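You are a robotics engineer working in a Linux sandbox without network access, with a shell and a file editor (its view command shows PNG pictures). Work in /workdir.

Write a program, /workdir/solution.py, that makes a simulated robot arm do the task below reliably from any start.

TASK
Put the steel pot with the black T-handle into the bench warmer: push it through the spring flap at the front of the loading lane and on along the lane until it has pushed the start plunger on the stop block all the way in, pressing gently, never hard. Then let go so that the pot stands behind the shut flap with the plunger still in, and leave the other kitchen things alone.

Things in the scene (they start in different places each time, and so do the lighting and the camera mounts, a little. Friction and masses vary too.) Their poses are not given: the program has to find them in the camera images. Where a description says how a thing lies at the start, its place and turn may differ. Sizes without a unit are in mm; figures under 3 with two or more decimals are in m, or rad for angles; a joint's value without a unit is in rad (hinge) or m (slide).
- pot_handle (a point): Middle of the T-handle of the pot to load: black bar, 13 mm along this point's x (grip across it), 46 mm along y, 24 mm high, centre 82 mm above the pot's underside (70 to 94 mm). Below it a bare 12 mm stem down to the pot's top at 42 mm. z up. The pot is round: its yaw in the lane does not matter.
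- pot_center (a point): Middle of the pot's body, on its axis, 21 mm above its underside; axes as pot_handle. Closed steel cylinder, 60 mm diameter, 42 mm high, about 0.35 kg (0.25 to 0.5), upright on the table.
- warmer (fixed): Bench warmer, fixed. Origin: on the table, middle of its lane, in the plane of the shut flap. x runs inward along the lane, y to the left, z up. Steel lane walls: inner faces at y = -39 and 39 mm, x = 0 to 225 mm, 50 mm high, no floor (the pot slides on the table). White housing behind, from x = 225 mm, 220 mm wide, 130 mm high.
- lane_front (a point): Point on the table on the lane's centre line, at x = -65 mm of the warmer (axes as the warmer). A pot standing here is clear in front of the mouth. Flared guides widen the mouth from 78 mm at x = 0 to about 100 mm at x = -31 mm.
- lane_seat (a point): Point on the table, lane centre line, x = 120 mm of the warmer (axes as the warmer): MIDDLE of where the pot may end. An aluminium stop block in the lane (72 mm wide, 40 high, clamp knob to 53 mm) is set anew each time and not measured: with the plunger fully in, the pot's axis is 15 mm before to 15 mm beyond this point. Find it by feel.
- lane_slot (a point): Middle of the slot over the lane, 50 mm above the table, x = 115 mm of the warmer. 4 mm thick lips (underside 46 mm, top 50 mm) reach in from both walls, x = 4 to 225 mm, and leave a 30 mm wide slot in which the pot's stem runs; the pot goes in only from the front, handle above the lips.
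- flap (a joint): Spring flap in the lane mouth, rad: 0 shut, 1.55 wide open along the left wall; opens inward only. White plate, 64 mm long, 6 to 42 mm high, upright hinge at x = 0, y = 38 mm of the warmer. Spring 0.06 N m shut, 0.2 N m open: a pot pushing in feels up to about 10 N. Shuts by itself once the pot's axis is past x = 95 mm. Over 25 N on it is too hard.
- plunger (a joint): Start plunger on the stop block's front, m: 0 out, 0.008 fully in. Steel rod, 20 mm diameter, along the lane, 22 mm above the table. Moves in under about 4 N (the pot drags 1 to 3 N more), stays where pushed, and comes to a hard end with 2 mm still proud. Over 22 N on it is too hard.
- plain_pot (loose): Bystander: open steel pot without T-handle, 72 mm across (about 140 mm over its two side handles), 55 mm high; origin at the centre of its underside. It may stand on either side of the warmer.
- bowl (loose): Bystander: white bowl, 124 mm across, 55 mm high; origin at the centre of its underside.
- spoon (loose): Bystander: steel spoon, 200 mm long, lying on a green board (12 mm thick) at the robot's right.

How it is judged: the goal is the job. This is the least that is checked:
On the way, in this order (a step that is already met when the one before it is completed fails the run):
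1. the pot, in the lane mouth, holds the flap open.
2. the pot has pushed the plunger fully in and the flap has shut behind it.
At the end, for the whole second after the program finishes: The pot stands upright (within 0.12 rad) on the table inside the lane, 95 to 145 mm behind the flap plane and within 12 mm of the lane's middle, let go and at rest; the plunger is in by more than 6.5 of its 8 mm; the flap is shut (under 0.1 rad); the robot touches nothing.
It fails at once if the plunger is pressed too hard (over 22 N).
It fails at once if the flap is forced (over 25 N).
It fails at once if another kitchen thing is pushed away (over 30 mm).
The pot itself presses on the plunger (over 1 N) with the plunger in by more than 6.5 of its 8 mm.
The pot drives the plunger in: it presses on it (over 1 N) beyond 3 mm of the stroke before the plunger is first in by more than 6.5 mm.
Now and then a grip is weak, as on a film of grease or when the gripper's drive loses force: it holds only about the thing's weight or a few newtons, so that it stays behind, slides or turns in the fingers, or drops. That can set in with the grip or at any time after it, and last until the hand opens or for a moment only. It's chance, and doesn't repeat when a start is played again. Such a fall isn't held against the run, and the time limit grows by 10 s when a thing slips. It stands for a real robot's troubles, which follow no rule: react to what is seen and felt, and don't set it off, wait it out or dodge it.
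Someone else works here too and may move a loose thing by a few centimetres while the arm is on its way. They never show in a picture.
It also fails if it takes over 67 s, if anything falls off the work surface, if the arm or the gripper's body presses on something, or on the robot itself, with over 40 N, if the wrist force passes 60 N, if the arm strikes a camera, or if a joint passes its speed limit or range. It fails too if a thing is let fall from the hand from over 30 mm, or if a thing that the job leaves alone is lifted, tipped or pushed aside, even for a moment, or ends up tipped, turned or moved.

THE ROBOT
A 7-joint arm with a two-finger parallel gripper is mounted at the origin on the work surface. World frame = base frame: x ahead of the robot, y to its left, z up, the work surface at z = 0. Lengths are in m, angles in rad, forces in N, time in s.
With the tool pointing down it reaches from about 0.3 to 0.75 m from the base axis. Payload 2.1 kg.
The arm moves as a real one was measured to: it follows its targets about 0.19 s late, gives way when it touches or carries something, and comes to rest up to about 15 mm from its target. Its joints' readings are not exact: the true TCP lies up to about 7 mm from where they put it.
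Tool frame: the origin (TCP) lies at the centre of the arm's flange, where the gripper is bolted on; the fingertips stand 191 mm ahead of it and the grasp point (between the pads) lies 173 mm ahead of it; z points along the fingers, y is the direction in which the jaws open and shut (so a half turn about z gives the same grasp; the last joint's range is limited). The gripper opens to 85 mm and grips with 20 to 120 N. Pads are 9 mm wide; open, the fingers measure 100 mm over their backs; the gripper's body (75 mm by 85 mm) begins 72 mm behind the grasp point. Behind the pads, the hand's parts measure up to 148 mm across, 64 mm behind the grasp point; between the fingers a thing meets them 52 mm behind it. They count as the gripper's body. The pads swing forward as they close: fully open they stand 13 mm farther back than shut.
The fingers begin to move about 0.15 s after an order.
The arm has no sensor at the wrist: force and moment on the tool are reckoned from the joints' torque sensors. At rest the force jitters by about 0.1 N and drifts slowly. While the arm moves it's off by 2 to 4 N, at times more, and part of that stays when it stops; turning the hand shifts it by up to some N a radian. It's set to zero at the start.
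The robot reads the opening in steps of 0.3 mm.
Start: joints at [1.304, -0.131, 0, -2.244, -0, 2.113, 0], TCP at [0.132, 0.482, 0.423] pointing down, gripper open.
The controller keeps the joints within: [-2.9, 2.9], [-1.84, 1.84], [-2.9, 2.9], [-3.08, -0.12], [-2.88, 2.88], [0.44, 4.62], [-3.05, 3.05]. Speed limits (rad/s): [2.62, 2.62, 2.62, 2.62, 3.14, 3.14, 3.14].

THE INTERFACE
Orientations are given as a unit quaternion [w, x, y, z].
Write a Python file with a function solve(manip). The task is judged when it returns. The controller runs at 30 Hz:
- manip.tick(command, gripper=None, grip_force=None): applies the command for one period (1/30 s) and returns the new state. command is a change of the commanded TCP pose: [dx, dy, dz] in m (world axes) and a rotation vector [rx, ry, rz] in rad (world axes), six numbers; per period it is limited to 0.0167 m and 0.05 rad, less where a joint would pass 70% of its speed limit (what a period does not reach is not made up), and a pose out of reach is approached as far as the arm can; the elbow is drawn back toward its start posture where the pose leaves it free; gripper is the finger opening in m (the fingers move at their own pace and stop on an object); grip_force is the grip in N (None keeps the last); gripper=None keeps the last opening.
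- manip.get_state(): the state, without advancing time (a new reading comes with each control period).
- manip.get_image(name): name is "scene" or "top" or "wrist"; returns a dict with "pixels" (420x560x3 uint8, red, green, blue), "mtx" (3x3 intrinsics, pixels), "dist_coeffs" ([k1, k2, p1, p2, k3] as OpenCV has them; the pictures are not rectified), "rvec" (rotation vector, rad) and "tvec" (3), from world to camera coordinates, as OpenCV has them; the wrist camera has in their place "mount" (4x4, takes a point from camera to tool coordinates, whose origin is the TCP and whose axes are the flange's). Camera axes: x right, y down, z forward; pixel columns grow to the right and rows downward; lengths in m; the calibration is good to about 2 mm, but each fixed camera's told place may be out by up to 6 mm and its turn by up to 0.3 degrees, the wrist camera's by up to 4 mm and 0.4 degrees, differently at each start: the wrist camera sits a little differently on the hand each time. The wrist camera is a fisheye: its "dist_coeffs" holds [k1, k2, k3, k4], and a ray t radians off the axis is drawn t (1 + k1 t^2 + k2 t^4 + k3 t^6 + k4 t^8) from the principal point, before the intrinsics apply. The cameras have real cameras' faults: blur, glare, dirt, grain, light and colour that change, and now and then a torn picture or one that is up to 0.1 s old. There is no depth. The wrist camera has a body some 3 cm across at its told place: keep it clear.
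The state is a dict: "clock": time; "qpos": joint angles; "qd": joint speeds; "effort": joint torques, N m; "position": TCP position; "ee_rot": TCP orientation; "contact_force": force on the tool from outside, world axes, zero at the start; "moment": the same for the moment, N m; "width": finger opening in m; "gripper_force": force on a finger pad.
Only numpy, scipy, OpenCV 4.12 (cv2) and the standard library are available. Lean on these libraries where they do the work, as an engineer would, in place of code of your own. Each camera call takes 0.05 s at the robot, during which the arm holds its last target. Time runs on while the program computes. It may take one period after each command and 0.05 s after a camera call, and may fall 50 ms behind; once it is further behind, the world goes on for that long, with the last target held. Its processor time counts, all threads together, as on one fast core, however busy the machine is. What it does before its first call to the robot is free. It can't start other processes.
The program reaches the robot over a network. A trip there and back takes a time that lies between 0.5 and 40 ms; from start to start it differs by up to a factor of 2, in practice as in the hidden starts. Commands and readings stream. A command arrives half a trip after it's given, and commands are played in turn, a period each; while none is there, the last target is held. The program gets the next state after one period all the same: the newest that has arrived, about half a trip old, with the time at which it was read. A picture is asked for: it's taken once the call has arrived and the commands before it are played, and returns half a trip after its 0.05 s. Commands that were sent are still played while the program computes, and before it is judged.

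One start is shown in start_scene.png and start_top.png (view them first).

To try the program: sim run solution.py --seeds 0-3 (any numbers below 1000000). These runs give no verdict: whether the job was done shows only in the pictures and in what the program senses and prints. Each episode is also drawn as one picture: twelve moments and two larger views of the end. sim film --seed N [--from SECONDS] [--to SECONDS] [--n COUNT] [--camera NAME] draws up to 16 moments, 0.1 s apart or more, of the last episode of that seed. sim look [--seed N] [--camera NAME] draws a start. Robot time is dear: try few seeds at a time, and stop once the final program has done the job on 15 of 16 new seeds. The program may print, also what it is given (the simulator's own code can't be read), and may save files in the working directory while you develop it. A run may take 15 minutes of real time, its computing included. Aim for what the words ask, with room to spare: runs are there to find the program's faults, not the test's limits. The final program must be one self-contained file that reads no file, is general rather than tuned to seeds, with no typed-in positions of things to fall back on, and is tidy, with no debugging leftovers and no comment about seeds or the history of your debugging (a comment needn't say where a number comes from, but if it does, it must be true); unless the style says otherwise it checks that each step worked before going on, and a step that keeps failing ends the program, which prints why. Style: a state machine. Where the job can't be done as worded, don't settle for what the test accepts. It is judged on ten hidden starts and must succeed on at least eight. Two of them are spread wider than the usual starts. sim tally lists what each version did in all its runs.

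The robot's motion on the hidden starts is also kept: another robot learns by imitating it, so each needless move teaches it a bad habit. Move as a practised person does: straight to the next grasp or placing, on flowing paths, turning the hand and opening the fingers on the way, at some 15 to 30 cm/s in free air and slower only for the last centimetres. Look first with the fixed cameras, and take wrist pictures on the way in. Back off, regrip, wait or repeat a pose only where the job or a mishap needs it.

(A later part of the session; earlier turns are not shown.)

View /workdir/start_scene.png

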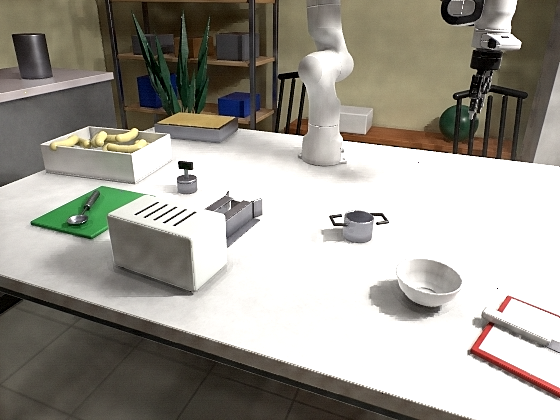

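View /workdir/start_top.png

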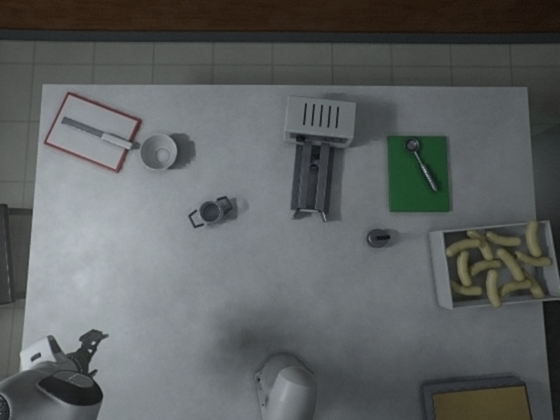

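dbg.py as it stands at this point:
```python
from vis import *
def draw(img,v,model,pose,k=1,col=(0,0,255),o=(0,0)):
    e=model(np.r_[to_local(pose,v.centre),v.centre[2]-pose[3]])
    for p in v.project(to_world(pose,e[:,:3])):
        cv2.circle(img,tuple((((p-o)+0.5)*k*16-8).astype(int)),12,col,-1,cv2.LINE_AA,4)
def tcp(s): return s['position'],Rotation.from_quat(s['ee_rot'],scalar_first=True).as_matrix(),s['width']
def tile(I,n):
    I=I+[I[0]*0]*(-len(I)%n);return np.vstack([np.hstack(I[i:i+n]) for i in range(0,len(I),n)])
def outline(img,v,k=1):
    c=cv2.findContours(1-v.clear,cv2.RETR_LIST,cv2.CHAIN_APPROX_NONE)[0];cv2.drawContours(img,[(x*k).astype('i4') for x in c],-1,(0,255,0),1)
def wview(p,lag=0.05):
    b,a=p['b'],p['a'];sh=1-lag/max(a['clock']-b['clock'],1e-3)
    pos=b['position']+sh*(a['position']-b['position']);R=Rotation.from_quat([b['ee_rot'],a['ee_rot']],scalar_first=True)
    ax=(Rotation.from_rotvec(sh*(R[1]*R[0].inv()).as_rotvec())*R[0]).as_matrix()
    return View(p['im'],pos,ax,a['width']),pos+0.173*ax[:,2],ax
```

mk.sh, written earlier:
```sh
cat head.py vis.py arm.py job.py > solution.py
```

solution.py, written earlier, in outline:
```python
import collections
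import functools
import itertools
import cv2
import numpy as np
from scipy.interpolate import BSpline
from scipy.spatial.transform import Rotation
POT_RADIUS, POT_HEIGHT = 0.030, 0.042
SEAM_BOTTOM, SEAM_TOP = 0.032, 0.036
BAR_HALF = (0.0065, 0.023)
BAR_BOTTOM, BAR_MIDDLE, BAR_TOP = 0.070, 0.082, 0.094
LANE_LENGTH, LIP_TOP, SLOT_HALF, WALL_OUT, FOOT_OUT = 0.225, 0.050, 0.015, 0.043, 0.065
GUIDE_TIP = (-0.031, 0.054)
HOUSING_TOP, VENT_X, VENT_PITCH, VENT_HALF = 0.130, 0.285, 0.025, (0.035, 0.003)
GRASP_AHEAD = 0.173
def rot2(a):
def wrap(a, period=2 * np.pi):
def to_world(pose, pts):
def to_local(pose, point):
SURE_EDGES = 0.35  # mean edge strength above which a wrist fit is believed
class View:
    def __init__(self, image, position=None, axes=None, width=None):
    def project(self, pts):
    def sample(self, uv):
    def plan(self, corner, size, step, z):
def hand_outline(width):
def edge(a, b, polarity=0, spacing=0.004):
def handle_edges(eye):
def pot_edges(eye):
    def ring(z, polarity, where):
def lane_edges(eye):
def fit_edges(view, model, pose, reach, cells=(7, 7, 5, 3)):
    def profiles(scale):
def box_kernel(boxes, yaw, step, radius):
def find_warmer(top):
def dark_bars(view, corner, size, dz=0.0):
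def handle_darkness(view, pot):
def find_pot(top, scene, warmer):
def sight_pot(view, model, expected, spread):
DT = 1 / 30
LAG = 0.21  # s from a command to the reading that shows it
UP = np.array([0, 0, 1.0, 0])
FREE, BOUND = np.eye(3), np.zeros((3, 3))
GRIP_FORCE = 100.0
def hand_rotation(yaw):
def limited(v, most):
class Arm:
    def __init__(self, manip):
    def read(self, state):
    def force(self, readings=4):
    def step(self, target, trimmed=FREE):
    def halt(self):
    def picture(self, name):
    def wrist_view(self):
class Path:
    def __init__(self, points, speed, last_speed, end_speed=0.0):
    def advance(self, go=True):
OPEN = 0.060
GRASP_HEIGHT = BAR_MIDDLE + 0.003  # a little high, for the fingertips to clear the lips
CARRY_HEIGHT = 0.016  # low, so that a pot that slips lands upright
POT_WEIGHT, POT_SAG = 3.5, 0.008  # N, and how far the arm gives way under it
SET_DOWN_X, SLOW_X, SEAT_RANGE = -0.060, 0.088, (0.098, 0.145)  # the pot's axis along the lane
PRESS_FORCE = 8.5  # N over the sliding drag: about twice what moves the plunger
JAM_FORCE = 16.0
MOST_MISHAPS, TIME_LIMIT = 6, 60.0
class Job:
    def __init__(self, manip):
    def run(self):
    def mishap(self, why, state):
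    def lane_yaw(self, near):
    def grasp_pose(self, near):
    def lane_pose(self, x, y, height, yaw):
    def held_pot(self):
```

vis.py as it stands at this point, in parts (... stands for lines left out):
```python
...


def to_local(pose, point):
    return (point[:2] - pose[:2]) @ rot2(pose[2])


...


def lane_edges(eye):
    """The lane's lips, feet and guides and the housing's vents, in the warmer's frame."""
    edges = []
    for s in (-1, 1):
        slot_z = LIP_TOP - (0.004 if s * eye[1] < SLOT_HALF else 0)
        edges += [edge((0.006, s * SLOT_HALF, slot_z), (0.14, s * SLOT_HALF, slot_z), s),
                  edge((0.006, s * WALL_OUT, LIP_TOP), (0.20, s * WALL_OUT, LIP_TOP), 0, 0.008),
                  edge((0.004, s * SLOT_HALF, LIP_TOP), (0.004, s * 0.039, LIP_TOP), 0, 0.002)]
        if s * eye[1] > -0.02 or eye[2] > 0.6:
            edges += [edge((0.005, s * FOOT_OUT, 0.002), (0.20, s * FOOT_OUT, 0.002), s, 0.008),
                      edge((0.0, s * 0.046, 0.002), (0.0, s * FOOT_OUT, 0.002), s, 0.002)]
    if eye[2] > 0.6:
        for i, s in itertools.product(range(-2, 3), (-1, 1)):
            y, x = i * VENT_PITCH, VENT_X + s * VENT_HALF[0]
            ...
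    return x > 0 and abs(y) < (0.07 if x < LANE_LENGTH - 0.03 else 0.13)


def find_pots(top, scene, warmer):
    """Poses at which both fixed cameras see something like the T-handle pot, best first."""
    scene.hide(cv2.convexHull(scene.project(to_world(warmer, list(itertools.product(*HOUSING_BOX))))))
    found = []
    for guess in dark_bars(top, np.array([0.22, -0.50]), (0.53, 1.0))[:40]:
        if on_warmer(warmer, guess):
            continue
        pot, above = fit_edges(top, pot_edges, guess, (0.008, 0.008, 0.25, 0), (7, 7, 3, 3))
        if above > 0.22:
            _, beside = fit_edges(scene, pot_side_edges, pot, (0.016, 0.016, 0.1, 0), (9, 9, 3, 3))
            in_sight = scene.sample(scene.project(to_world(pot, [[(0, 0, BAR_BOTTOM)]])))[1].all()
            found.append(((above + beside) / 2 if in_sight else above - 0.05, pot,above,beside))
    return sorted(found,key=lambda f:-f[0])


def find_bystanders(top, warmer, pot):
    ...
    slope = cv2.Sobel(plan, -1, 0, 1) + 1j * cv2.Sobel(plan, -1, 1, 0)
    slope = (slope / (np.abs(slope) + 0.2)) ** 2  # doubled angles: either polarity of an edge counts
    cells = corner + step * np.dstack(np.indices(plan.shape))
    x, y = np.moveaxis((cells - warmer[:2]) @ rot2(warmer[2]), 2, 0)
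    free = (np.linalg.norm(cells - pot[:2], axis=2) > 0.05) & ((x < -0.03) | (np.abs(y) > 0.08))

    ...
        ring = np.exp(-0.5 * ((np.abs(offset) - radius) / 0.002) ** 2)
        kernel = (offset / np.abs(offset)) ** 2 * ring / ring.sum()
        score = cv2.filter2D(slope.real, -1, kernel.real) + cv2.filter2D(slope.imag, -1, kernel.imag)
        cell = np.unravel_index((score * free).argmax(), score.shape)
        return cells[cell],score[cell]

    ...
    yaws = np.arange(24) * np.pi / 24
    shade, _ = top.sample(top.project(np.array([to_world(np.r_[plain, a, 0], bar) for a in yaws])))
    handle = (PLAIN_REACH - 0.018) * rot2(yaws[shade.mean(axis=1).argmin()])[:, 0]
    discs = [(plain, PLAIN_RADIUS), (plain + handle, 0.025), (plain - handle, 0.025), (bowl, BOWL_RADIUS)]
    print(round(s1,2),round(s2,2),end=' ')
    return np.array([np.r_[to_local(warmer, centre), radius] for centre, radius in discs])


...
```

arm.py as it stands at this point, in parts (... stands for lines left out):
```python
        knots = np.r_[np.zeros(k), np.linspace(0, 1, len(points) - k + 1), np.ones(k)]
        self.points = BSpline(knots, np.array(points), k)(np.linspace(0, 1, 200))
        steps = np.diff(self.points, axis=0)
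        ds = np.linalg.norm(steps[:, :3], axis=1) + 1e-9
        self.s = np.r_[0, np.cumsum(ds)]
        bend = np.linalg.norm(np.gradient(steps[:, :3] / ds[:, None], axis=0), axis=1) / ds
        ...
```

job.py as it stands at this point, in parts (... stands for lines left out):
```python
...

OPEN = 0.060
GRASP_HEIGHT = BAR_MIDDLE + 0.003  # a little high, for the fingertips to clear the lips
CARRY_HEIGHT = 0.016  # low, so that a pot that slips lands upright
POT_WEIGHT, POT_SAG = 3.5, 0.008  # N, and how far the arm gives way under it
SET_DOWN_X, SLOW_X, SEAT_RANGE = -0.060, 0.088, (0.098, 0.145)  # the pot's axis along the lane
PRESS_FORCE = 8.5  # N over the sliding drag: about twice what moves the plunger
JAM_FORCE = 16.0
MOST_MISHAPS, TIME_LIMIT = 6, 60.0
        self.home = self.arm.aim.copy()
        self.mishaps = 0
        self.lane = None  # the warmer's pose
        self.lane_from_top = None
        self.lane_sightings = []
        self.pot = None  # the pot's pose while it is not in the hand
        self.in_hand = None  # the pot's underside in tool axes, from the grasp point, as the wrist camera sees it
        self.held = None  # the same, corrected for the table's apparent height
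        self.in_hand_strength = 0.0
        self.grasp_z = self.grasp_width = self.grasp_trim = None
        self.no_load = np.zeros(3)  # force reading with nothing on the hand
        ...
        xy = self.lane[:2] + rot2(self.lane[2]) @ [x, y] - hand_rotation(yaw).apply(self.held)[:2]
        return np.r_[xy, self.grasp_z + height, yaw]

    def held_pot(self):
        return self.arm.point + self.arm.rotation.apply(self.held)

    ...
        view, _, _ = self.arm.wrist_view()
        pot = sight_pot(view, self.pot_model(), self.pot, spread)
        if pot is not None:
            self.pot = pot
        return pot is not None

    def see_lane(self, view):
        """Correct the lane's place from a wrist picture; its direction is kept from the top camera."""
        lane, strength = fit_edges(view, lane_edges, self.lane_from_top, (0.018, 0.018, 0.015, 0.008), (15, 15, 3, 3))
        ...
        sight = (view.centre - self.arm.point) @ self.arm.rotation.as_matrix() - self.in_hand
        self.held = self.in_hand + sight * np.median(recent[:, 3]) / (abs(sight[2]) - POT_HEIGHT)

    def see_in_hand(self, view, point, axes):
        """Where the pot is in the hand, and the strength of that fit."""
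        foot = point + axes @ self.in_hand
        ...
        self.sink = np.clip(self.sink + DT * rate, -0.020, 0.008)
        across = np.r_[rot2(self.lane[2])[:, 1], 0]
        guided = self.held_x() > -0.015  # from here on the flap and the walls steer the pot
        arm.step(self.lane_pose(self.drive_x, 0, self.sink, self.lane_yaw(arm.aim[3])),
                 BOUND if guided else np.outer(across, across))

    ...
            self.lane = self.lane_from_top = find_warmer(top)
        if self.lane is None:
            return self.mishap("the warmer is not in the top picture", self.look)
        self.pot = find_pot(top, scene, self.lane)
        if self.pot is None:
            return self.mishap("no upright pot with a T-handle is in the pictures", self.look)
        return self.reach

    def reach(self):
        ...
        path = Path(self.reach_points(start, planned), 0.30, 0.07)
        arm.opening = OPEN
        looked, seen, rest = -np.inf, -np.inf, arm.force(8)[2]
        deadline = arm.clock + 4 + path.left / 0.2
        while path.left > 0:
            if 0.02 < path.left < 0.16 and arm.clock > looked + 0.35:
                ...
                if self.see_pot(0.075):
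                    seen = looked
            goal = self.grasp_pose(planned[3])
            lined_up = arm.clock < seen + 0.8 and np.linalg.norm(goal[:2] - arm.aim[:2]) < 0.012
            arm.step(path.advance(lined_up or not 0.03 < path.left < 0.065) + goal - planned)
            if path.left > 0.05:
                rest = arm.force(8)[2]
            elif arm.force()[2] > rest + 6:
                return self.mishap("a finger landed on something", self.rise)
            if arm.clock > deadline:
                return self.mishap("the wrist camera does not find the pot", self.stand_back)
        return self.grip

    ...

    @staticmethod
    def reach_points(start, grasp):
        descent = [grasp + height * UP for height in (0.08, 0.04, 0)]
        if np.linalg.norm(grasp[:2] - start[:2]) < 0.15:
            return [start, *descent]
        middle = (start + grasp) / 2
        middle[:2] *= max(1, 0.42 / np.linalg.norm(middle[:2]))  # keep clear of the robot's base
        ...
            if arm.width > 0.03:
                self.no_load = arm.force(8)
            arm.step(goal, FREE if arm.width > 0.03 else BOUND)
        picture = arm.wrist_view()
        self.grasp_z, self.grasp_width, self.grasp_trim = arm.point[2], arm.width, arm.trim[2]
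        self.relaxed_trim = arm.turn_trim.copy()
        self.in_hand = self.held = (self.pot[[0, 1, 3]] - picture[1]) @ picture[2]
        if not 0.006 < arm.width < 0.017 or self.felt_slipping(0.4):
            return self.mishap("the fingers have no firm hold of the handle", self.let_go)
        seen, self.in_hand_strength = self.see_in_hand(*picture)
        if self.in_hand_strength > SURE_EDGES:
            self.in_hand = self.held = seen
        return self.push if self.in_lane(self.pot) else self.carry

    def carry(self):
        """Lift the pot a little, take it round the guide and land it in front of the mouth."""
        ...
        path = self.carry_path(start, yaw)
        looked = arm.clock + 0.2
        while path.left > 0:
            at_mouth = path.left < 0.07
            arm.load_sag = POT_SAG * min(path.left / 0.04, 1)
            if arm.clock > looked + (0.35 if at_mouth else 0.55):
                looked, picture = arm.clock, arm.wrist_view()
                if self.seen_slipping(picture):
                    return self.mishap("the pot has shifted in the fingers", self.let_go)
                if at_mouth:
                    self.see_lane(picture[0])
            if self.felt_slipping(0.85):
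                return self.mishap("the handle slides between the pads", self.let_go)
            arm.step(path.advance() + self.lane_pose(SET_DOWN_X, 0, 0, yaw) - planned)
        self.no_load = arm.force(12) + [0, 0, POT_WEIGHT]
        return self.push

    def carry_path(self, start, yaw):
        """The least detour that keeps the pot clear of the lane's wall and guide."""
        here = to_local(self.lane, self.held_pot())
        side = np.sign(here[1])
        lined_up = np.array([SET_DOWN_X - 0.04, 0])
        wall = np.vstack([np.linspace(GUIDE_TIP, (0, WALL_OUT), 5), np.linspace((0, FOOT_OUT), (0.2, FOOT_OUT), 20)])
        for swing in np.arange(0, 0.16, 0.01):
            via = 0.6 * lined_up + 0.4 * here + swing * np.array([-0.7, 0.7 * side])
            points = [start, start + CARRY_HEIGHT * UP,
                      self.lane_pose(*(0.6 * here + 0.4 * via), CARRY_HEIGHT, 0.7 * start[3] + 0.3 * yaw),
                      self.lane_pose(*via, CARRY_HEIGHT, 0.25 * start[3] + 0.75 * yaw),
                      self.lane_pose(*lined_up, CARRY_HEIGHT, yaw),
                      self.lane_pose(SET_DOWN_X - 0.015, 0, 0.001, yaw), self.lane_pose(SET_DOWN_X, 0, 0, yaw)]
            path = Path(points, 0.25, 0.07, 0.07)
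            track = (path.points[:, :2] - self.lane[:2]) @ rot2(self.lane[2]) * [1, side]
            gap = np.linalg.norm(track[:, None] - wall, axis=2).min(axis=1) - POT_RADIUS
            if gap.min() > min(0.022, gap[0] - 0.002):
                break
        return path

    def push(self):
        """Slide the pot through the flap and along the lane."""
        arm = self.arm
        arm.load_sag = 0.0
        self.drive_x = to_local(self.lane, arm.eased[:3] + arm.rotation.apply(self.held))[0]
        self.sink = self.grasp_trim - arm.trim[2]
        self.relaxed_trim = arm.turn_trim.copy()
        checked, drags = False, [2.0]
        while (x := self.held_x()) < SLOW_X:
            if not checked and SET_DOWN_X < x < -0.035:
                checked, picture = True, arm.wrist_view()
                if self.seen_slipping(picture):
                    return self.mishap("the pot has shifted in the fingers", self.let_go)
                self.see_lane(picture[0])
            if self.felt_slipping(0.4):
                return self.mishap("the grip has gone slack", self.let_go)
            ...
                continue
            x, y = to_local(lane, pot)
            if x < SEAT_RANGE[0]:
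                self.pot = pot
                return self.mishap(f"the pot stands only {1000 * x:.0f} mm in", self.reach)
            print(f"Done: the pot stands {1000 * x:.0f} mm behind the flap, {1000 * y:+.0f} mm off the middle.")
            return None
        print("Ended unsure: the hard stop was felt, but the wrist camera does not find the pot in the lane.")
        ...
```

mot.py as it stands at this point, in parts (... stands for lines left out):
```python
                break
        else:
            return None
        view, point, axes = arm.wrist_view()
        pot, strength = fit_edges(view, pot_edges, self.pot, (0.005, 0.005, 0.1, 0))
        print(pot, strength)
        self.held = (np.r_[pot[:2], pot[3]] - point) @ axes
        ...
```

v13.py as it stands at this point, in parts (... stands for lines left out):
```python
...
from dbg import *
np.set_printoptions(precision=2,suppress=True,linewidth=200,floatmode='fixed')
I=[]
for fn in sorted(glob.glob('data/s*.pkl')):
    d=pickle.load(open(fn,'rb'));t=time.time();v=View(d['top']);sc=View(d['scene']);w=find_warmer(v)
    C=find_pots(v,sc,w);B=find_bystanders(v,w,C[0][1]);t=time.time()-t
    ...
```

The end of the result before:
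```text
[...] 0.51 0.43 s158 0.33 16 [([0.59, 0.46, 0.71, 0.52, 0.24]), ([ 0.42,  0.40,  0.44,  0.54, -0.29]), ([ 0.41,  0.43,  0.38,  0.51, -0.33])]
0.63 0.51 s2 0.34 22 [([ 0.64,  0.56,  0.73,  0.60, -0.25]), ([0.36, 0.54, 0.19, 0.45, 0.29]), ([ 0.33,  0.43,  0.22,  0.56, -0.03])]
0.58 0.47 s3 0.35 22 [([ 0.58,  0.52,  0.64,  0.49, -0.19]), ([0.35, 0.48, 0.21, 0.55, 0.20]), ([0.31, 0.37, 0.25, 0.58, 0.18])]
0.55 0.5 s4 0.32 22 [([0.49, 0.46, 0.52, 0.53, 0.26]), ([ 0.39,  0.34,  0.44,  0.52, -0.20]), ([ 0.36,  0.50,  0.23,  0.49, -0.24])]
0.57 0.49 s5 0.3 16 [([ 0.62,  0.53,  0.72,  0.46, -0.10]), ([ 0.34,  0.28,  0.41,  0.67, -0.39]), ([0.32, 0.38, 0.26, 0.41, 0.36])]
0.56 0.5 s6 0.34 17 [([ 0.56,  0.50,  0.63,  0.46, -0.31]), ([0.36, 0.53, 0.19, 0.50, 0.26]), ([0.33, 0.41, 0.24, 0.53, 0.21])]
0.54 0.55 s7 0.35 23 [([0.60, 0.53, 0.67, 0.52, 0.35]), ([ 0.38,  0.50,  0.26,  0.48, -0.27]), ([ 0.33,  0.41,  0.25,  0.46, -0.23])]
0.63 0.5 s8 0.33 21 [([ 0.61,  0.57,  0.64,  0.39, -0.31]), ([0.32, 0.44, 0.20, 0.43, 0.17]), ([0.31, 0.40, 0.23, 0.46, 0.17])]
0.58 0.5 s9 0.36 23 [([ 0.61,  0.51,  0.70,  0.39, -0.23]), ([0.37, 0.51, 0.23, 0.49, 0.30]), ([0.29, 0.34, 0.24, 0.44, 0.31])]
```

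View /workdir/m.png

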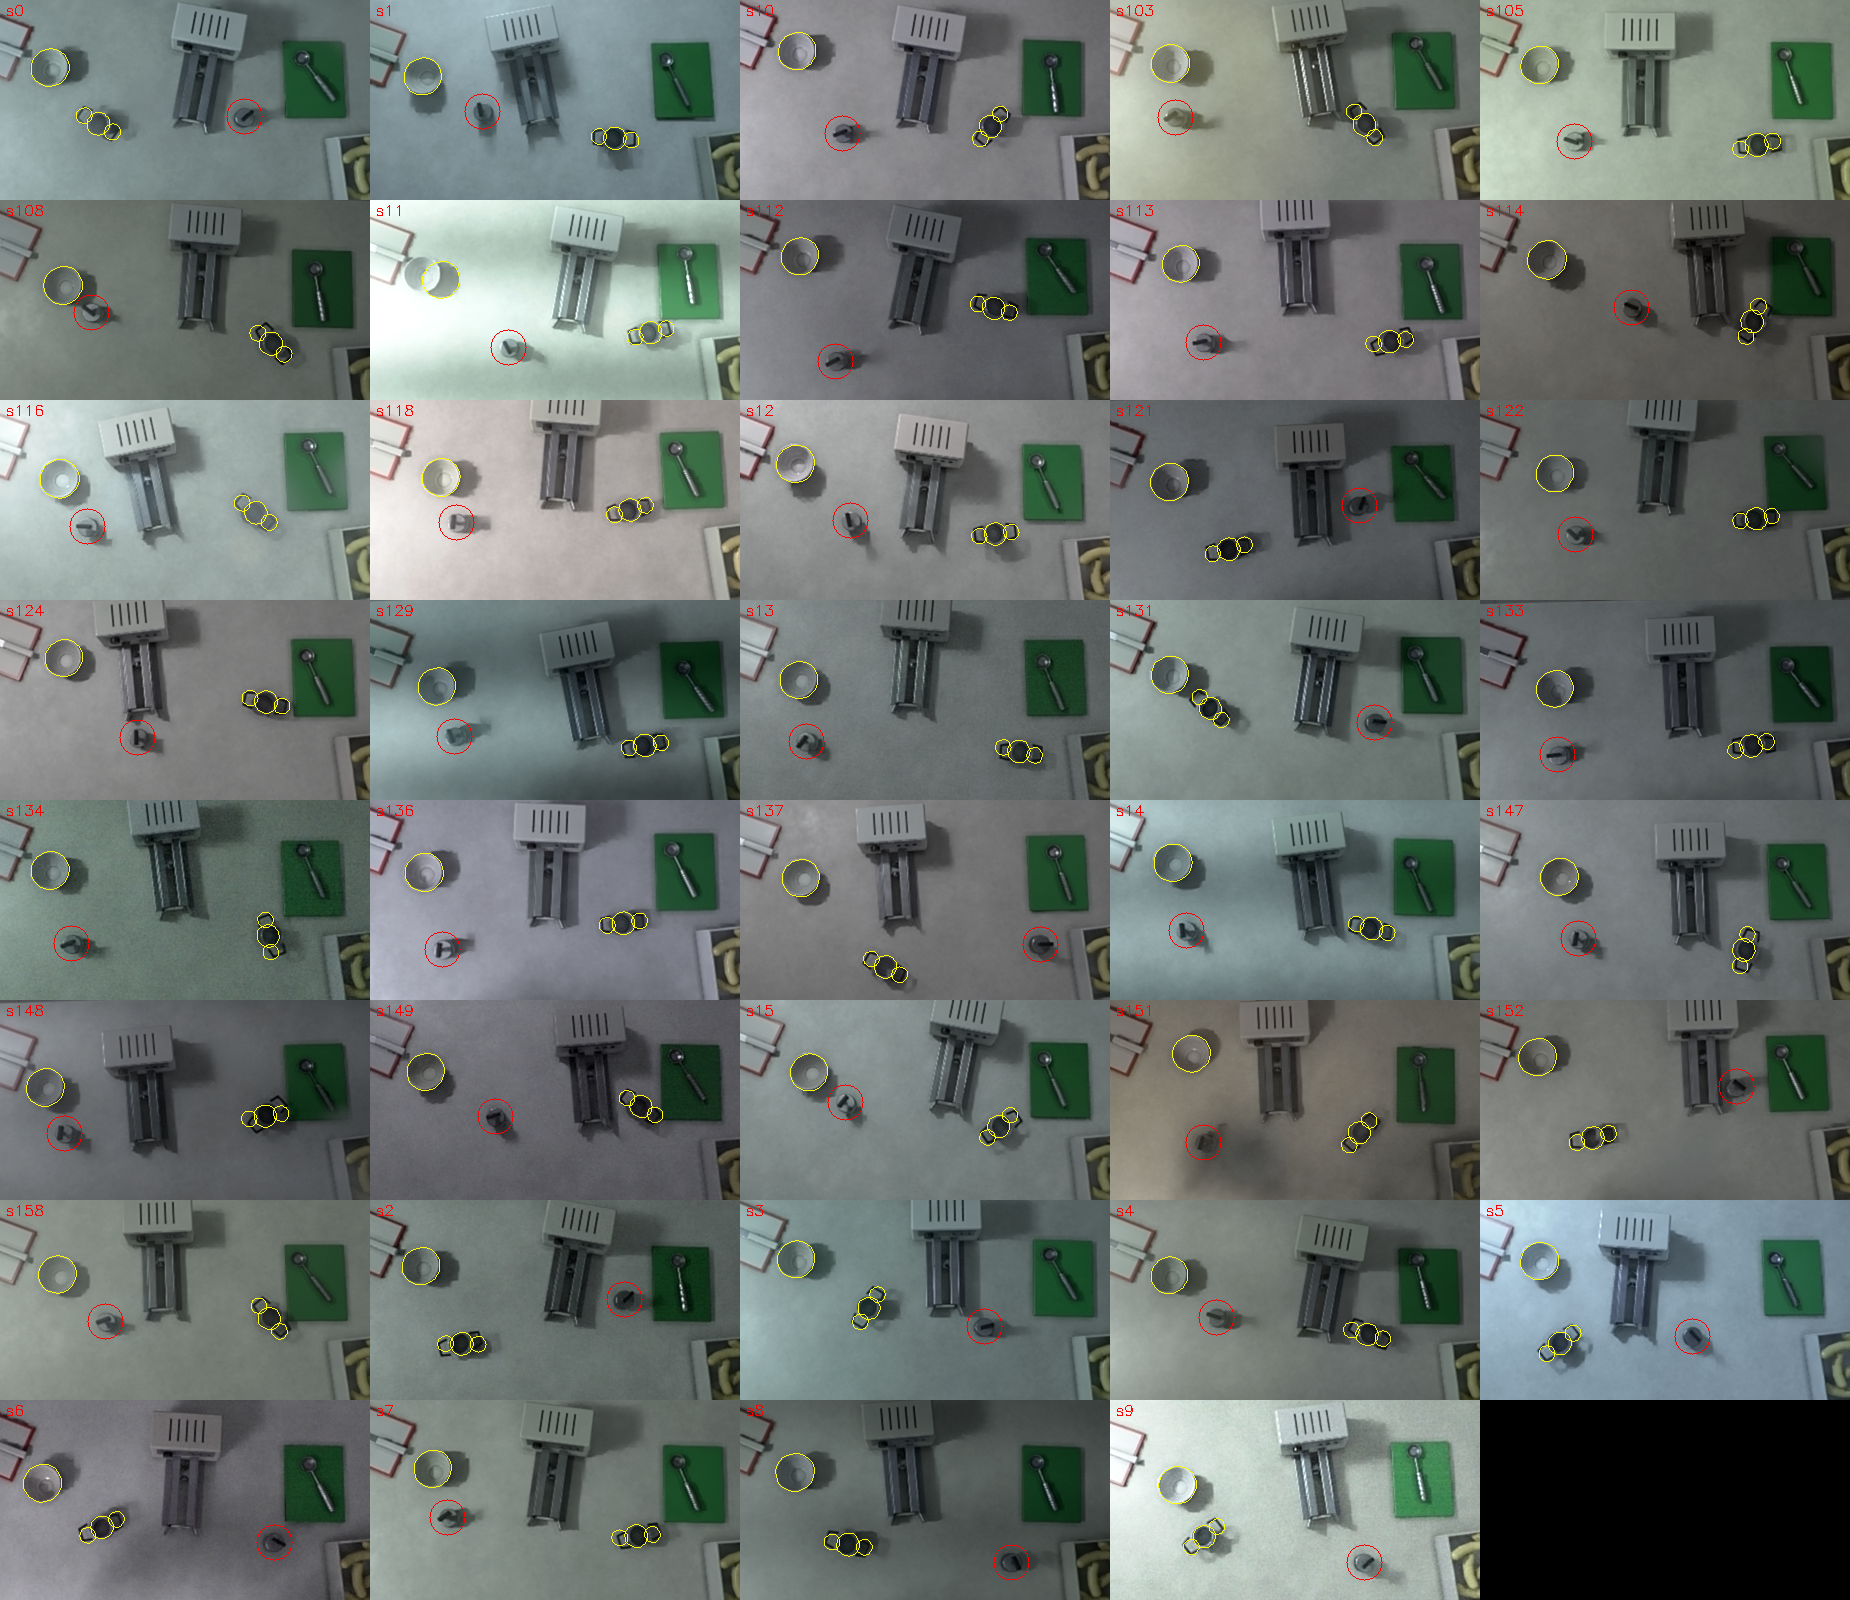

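```bash
cd /workdir; python3 - <<'E'
def R(a,b):
    global s
    assert a in s,a
    s=s.replace(a,b)
s=open('vis.py').read()
R('''def find_pots(top, scene, warmer):
    """Poses at which both fixed cameras see something like the T-handle pot, best first."""''','''def find_pot(top, scene, warmer, ruled_out):
    """The pose at which the two fixed cameras best see the T-handle pot; None if they do not see it."""''')
R("if on_warmer(warmer, guess):","if on_warmer(warmer, guess) or any(np.linalg.norm(guess[:2] - place) < 0.05 for place in ruled_out):")
R('''            found.append(((above + beside) / 2 if in_sight else above - 0.05, pot,above,beside))
    return sorted(found,key=lambda f:-f[0])
''','''            found.append((0.4 * above + 0.6 * beside if in_sight else above - 0.07, pot))
    score, pot = max(found, key=lambda f: f[0], default=(0, None))
    return pot if score > 0.33 else None
''')
a=s.index("        cell = np.unravel_index((score");b=s.index("    discs = [(plain")
s=s[:a]+'''        return cells[np.unravel_index((score * free).argmax(), score.shape)]

    def side_handles(yaw):
        """How well thin dark bars show at both ends of the plain pot if it is turned by yaw."""
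        pts = [[(s * (PLAIN_REACH + offset), y, RIM_HEIGHT - 0.006) for s in (-1, 1) for y in (-0.01, 0, 0.01)]
               for offset in (-0.012, -0.003, 0.006)]
        inside, bar, outside = top.sample(top.project(to_world(np.r_[plain, yaw, 0], pts)))[0]
        return np.mean(np.minimum(inside, outside) - bar)

    plain, bowl = rim(PLAIN_RADIUS), rim(BOWL_RADIUS)
    handle = (PLAIN_REACH - 0.018) * rot2(max(np.arange(24) * np.pi / 24, key=side_handles))[:, 0]
'''+s[b:]
R("    print(round(s1,2),round(s2,2),end=' ')\n","")
R('''    return (point[:2] - pose[:2]) @ rot2(pose[2])''','''    return (point[..., :2] - pose[:2]) @ rot2(pose[2])''')
R("np.moveaxis((cells - warmer[:2]) @ rot2(warmer[2]), 2, 0)","np.moveaxis(to_local(warmer, cells), 2, 0)")
R('''"""The lane's lips, feet and guides and the housing's vents, in the warmer's frame."""
    edges = []''','''"""The lane's lips and feet in the warmer's frame, and for the top camera the housing's vents too."""
    edges, from_high = [], eye[2] > 0.6''')
R("-0.02 or eye[2] > 0.6:","-0.02 or from_high:");R("    if eye[2] > 0.6:","    if from_high:")
open('vis.py','w').write(s)

s=open('arm.py').read()
R("ds = np.linalg.norm(steps[:, :3], axis=1) + 1e-9","ds = np.linalg.norm(steps * [1, 1, 1, 0.02], axis=1) + 1e-9")
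open('arm.py','w').write(s)

s=open('job.py').read()
R("CARRY_HEIGHT = 0.016  # low, so that a pot that slips lands upright\n","CARRY_HEIGHT = 0.016  # low, so that a pot that slips lands upright\nCLEAR_HEIGHT = 0.075  # over the lane and the bystanders, when there is no way round\nROOM, LEAST_ROOM = 0.022, 0.010  # wanted and least gap beside the carried pot\n")
R('''        self.lane_from_top = None
        self.lane_sightings = []
''','''        self.lane_from_top = None
        self.lane_sightings = [np.zeros(3)]  # the wrist camera's corrections to lane_from_top: x, y, dz
        self.table_dz = 0.0
        self.bystanders = None
        self.ruled_out = []  # places where the wrist camera found no pot
''')
R('''        self.held = None  # the same, corrected for the table's apparent height
''','''        self.eye = None  # the wrist camera, likewise
''')
R('''    def held_pot(self):''','''    @property
    def held(self):
        """in_hand takes the table to be at height 0; this moves it along the line of sight to where the lane is."""
        sight = self.eye - self.in_hand
        return self.in_hand + sight * self.table_dz / (abs(sight[2]) - POT_HEIGHT)

    def held_pot(self):''')
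R("self.in_hand = self.held = (self.pot[[0, 1, 3]] - picture[1]) @ picture[2]","self.in_hand, self.eye = (np.array([self.pot[[0, 1, 3]], view.centre]) - point) @ axes")
R("self.in_hand = self.held = seen","self.in_hand = seen")
R('''        picture = arm.wrist_view()
        self.grasp_z,''','''        view, point, axes = arm.wrist_view()
        self.grasp_z,''')
R("seen, self.in_hand_strength = self.see_in_hand(*picture)","seen, self.in_hand_strength = self.see_in_hand(view, point, axes)")
R('''        return self.push if self.in_lane(self.pot) else self.carry
''','''        square = abs(self.lane_yaw(goal[3]) - goal[3]) < 0.25
        return self.push if self.in_lane(self.pot) and (square or self.held_x() > -0.04) else self.carry
''')
R('''            self.pot = pot
        return pot is not None
''','''            self.pot = pot
        self.see_lane(view)
        return pot is not None
''')
a=s.index("    def see_lane");b=s.index("    def see_in_hand")
s=s[:a]+'''    def see_lane(self, view, lined_up=False):
        """Correct the lane's place from a wrist picture; its direction is kept from the top camera.

        A picture taken lined up in front of the mouth settles the sideways place by itself."""
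        lane, strength = fit_edges(view, lane_edges, self.lane_from_top, (0.018, 0.018, 0.015, 0.008), (15, 15, 3, 3))
        if strength > SURE_EDGES + 0.05:
            self.lane_sightings.append(np.r_[to_local(self.lane_from_top, lane), lane[3]])
            x, y, self.table_dz = np.median(self.lane_sightings[-3:], axis=0)
            if lined_up:
                _, y, self.table_dz = self.lane_sightings[-1]
            self.lane = np.r_[to_world(self.lane_from_top, (x, y, 0))[:2], self.lane_from_top[2:]]

'''+s[b:]
R("self.sink, self.lane_yaw(arm.aim[3])),","self.sink, arm.eased[3]),")
R('''        self.pot = find_pot(top, scene, self.lane)
        if self.pot is None:
            return self.mishap("no upright pot with a T-handle is in the pictures", self.look)
''','''        self.pot = find_pot(top, scene, self.lane_from_top, self.ruled_out[-1:])
        if self.pot is None:
            self.ruled_out.clear()
            return self.mishap("no upright pot with a T-handle is in the pictures", self.look)
        self.bystanders = find_bystanders(top, self.lane_from_top, self.pot)
''')
R("self.ruled_out[-1:]","self.ruled_out")
R('''            lined_up = arm.clock < seen + 0.8 and np.linalg.norm(goal[:2] - arm.aim[:2]) < 0.012
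            arm.step(path.advance(lined_up or not 0.03 < path.left < 0.065) + goal - planned)
''','''            # The fingertips pass the handle's top only on a fresh sighting that the hand has caught up with.
            lined_up = arm.clock < seen + 0.8 and np.linalg.norm((arm.eased - arm.aim)[:2]) < 0.005
            arm.step(path.advance(lined_up or not 0.03 < path.left < 0.065) + goal - planned)
''')
R('''                return self.mishap("the wrist camera does not find the pot", self.stand_back)''','''                self.ruled_out.append(self.pot[:2])
                return self.mishap("the wrist camera does not find the pot", self.stand_back)''')
R("deadline = arm.clock + 4 + path.left / 0.2","deadline = arm.clock + 3.5 + path.left / 0.25")
R("descent = [grasp + height * UP for height in (0.08, 0.04, 0)]","descent = [grasp + min(height, start[2] - grasp[2]) * UP for height in (0.08, 0.04, 0)]")
R('''            return [start, *descent]''','''            return [start, descent[0], *descent]''')
R('''            at_mouth = path.left < 0.07
''','')
R("(0.35 if at_mouth else 0.55)","(0.35 if path.left < 0.07 else 0.55)")
R('''                if at_mouth:
                    self.see_lane(picture[0])
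''','''                self.see_lane(picture[0])
''')
R('''                self.see_lane(picture[0])
            if self.felt_slipping(0.4)''','''                self.see_lane(picture[0], lined_up=True)
            if self.felt_slipping(0.4)''')
a=s.index("    def carry_path");b=s.index("    def push(self)")
s=s[:a]+'''    def carry_path(self, start, yaw):
        """The least detour that keeps the pot clear of the lane and the bystanders, or else a path over them."""
        here = to_local(self.lane, self.held_pot())
        side = np.sign(here[1])
        wall = np.vstack([np.linspace(GUIDE_TIP, (0, WALL_OUT), 5), np.linspace((0, FOOT_OUT), (0.2, FOOT_OUT), 20)])
        discs = np.vstack([np.c_[wall * [1, side], np.zeros(len(wall))], self.bystanders])

        def pose(xy, height, turned):
            return self.lane_pose(*xy, height, start[3] + turned * (yaw - start[3]))

        end = np.array([SET_DOWN_X, 0])
        best, best_room = None, LEAST_ROOM
        for run_up, swing in itertools.product((0.04, 0.025, 0.012), np.arange(0, 0.16, 0.015)):
            lined_up = end - [min(run_up, 0.4 * np.linalg.norm(here - end)), 0]
            via = 0.6 * lined_up + 0.4 * here + swing * np.array([-0.7, 0.7 * side])
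            path = Path([start, start + CARRY_HEIGHT * UP, pose(0.6 * here + 0.4 * via, CARRY_HEIGHT, 0.3),
                         pose(via, CARRY_HEIGHT, 0.75), pose(lined_up, CARRY_HEIGHT, 1),
                         pose(0.6 * end + 0.4 * lined_up, 0.001, 1), pose(end, 0, 1)], 0.25, 0.07, 0.07)
            track = to_local(self.lane, path.points)
            gaps = np.linalg.norm(track[:, None] - discs[:, :2], axis=2) - discs[:, 2] - POT_RADIUS
            # A thing that is near an end of the path counts only if the path comes nearer still.
            room = gaps[gaps < np.minimum(gaps[0], gaps[-1]) - 0.002].min(initial=ROOM)
            if room > best_room:
                best, best_room = path, room
            if room >= ROOM:
                break
        heights = (0, 0.5 * CLEAR_HEIGHT, CLEAR_HEIGHT, CLEAR_HEIGHT)
        return best or Path([start + h * UP for h in heights] + [pose(end, h, 1) for h in heights[::-1]], 0.25, 0.05)

'''+s[b:]
open('job.py','w').write(s)
E
sh mk.sh
cat > v14.py <<'E'
import pickle,glob,time,types
from dbg import *
import solution as S
I=[]
for fn in sorted(glob.glob('data/s*.pkl'))+['x1','x2','x3']:
    d=pickle.load(open(fn if fn[0]=='d' else 'data/s137.pkl','rb'))
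    j=S.Job(types.SimpleNamespace(get_state=lambda:d['state'],get_image=lambda n:d[n]));j.look()
    if fn=='x1':j.bystanders[:3,:2]+=[0.04,0]
    if fn=='x2':j.bystanders[:3,:2]+=[0.09,-0.18]
    if fn=='x3':j.bystanders[:3,:2]+=[0.03,-0.08]
    g=j.choose_grasp(j.home[3]);j.in_hand=np.array([0,0,.085]);j.eye=np.array([-.075,.011,-.153]);j.grasp_z=g[2];j.arm.point=g[:3];j.arm.rotation=S.hand_rotation(g[3])
    t=time.time();p=j.carry_path(g,j.lane_yaw(g[3]));t=time.time()-t
    v=View(d['top']);img=cv2.resize(d['top']['pixels'][110:290,130:430,::-1],None,fx=1.1,fy=1.1);P=lambda x:((v.project(x)-[130,110])*1.1).round().astype('i4')
    for x,y,r in j.bystanders:
        a=np.arange(30)*np.pi/15;cv2.polylines(img,[P(to_world(j.lane,np.c_[x+r*np.cos(a),y+r*np.sin(a),0*a+.05]))],True,(0,255,255))
    for q in p.points[::12]:cv2.circle(img,tuple(P(np.r_[q[:2],.04][None])[0]),10,(0,0,255),1)
    n=0
    while p.left>0:p.advance();n+=1
    I.append(cv2.putText(img,f"{fn[5:-4]} h{(p.points[:,2].max()-g[2])*1e3:.0f} {n/30:.1f}s cpu{t*1e3:.0f}",(5,15),0,.5,(255,255,255)))
cv2.imwrite('m.png',tile(I,6))
E
python3 v14.py
```

View /workdir/m.png

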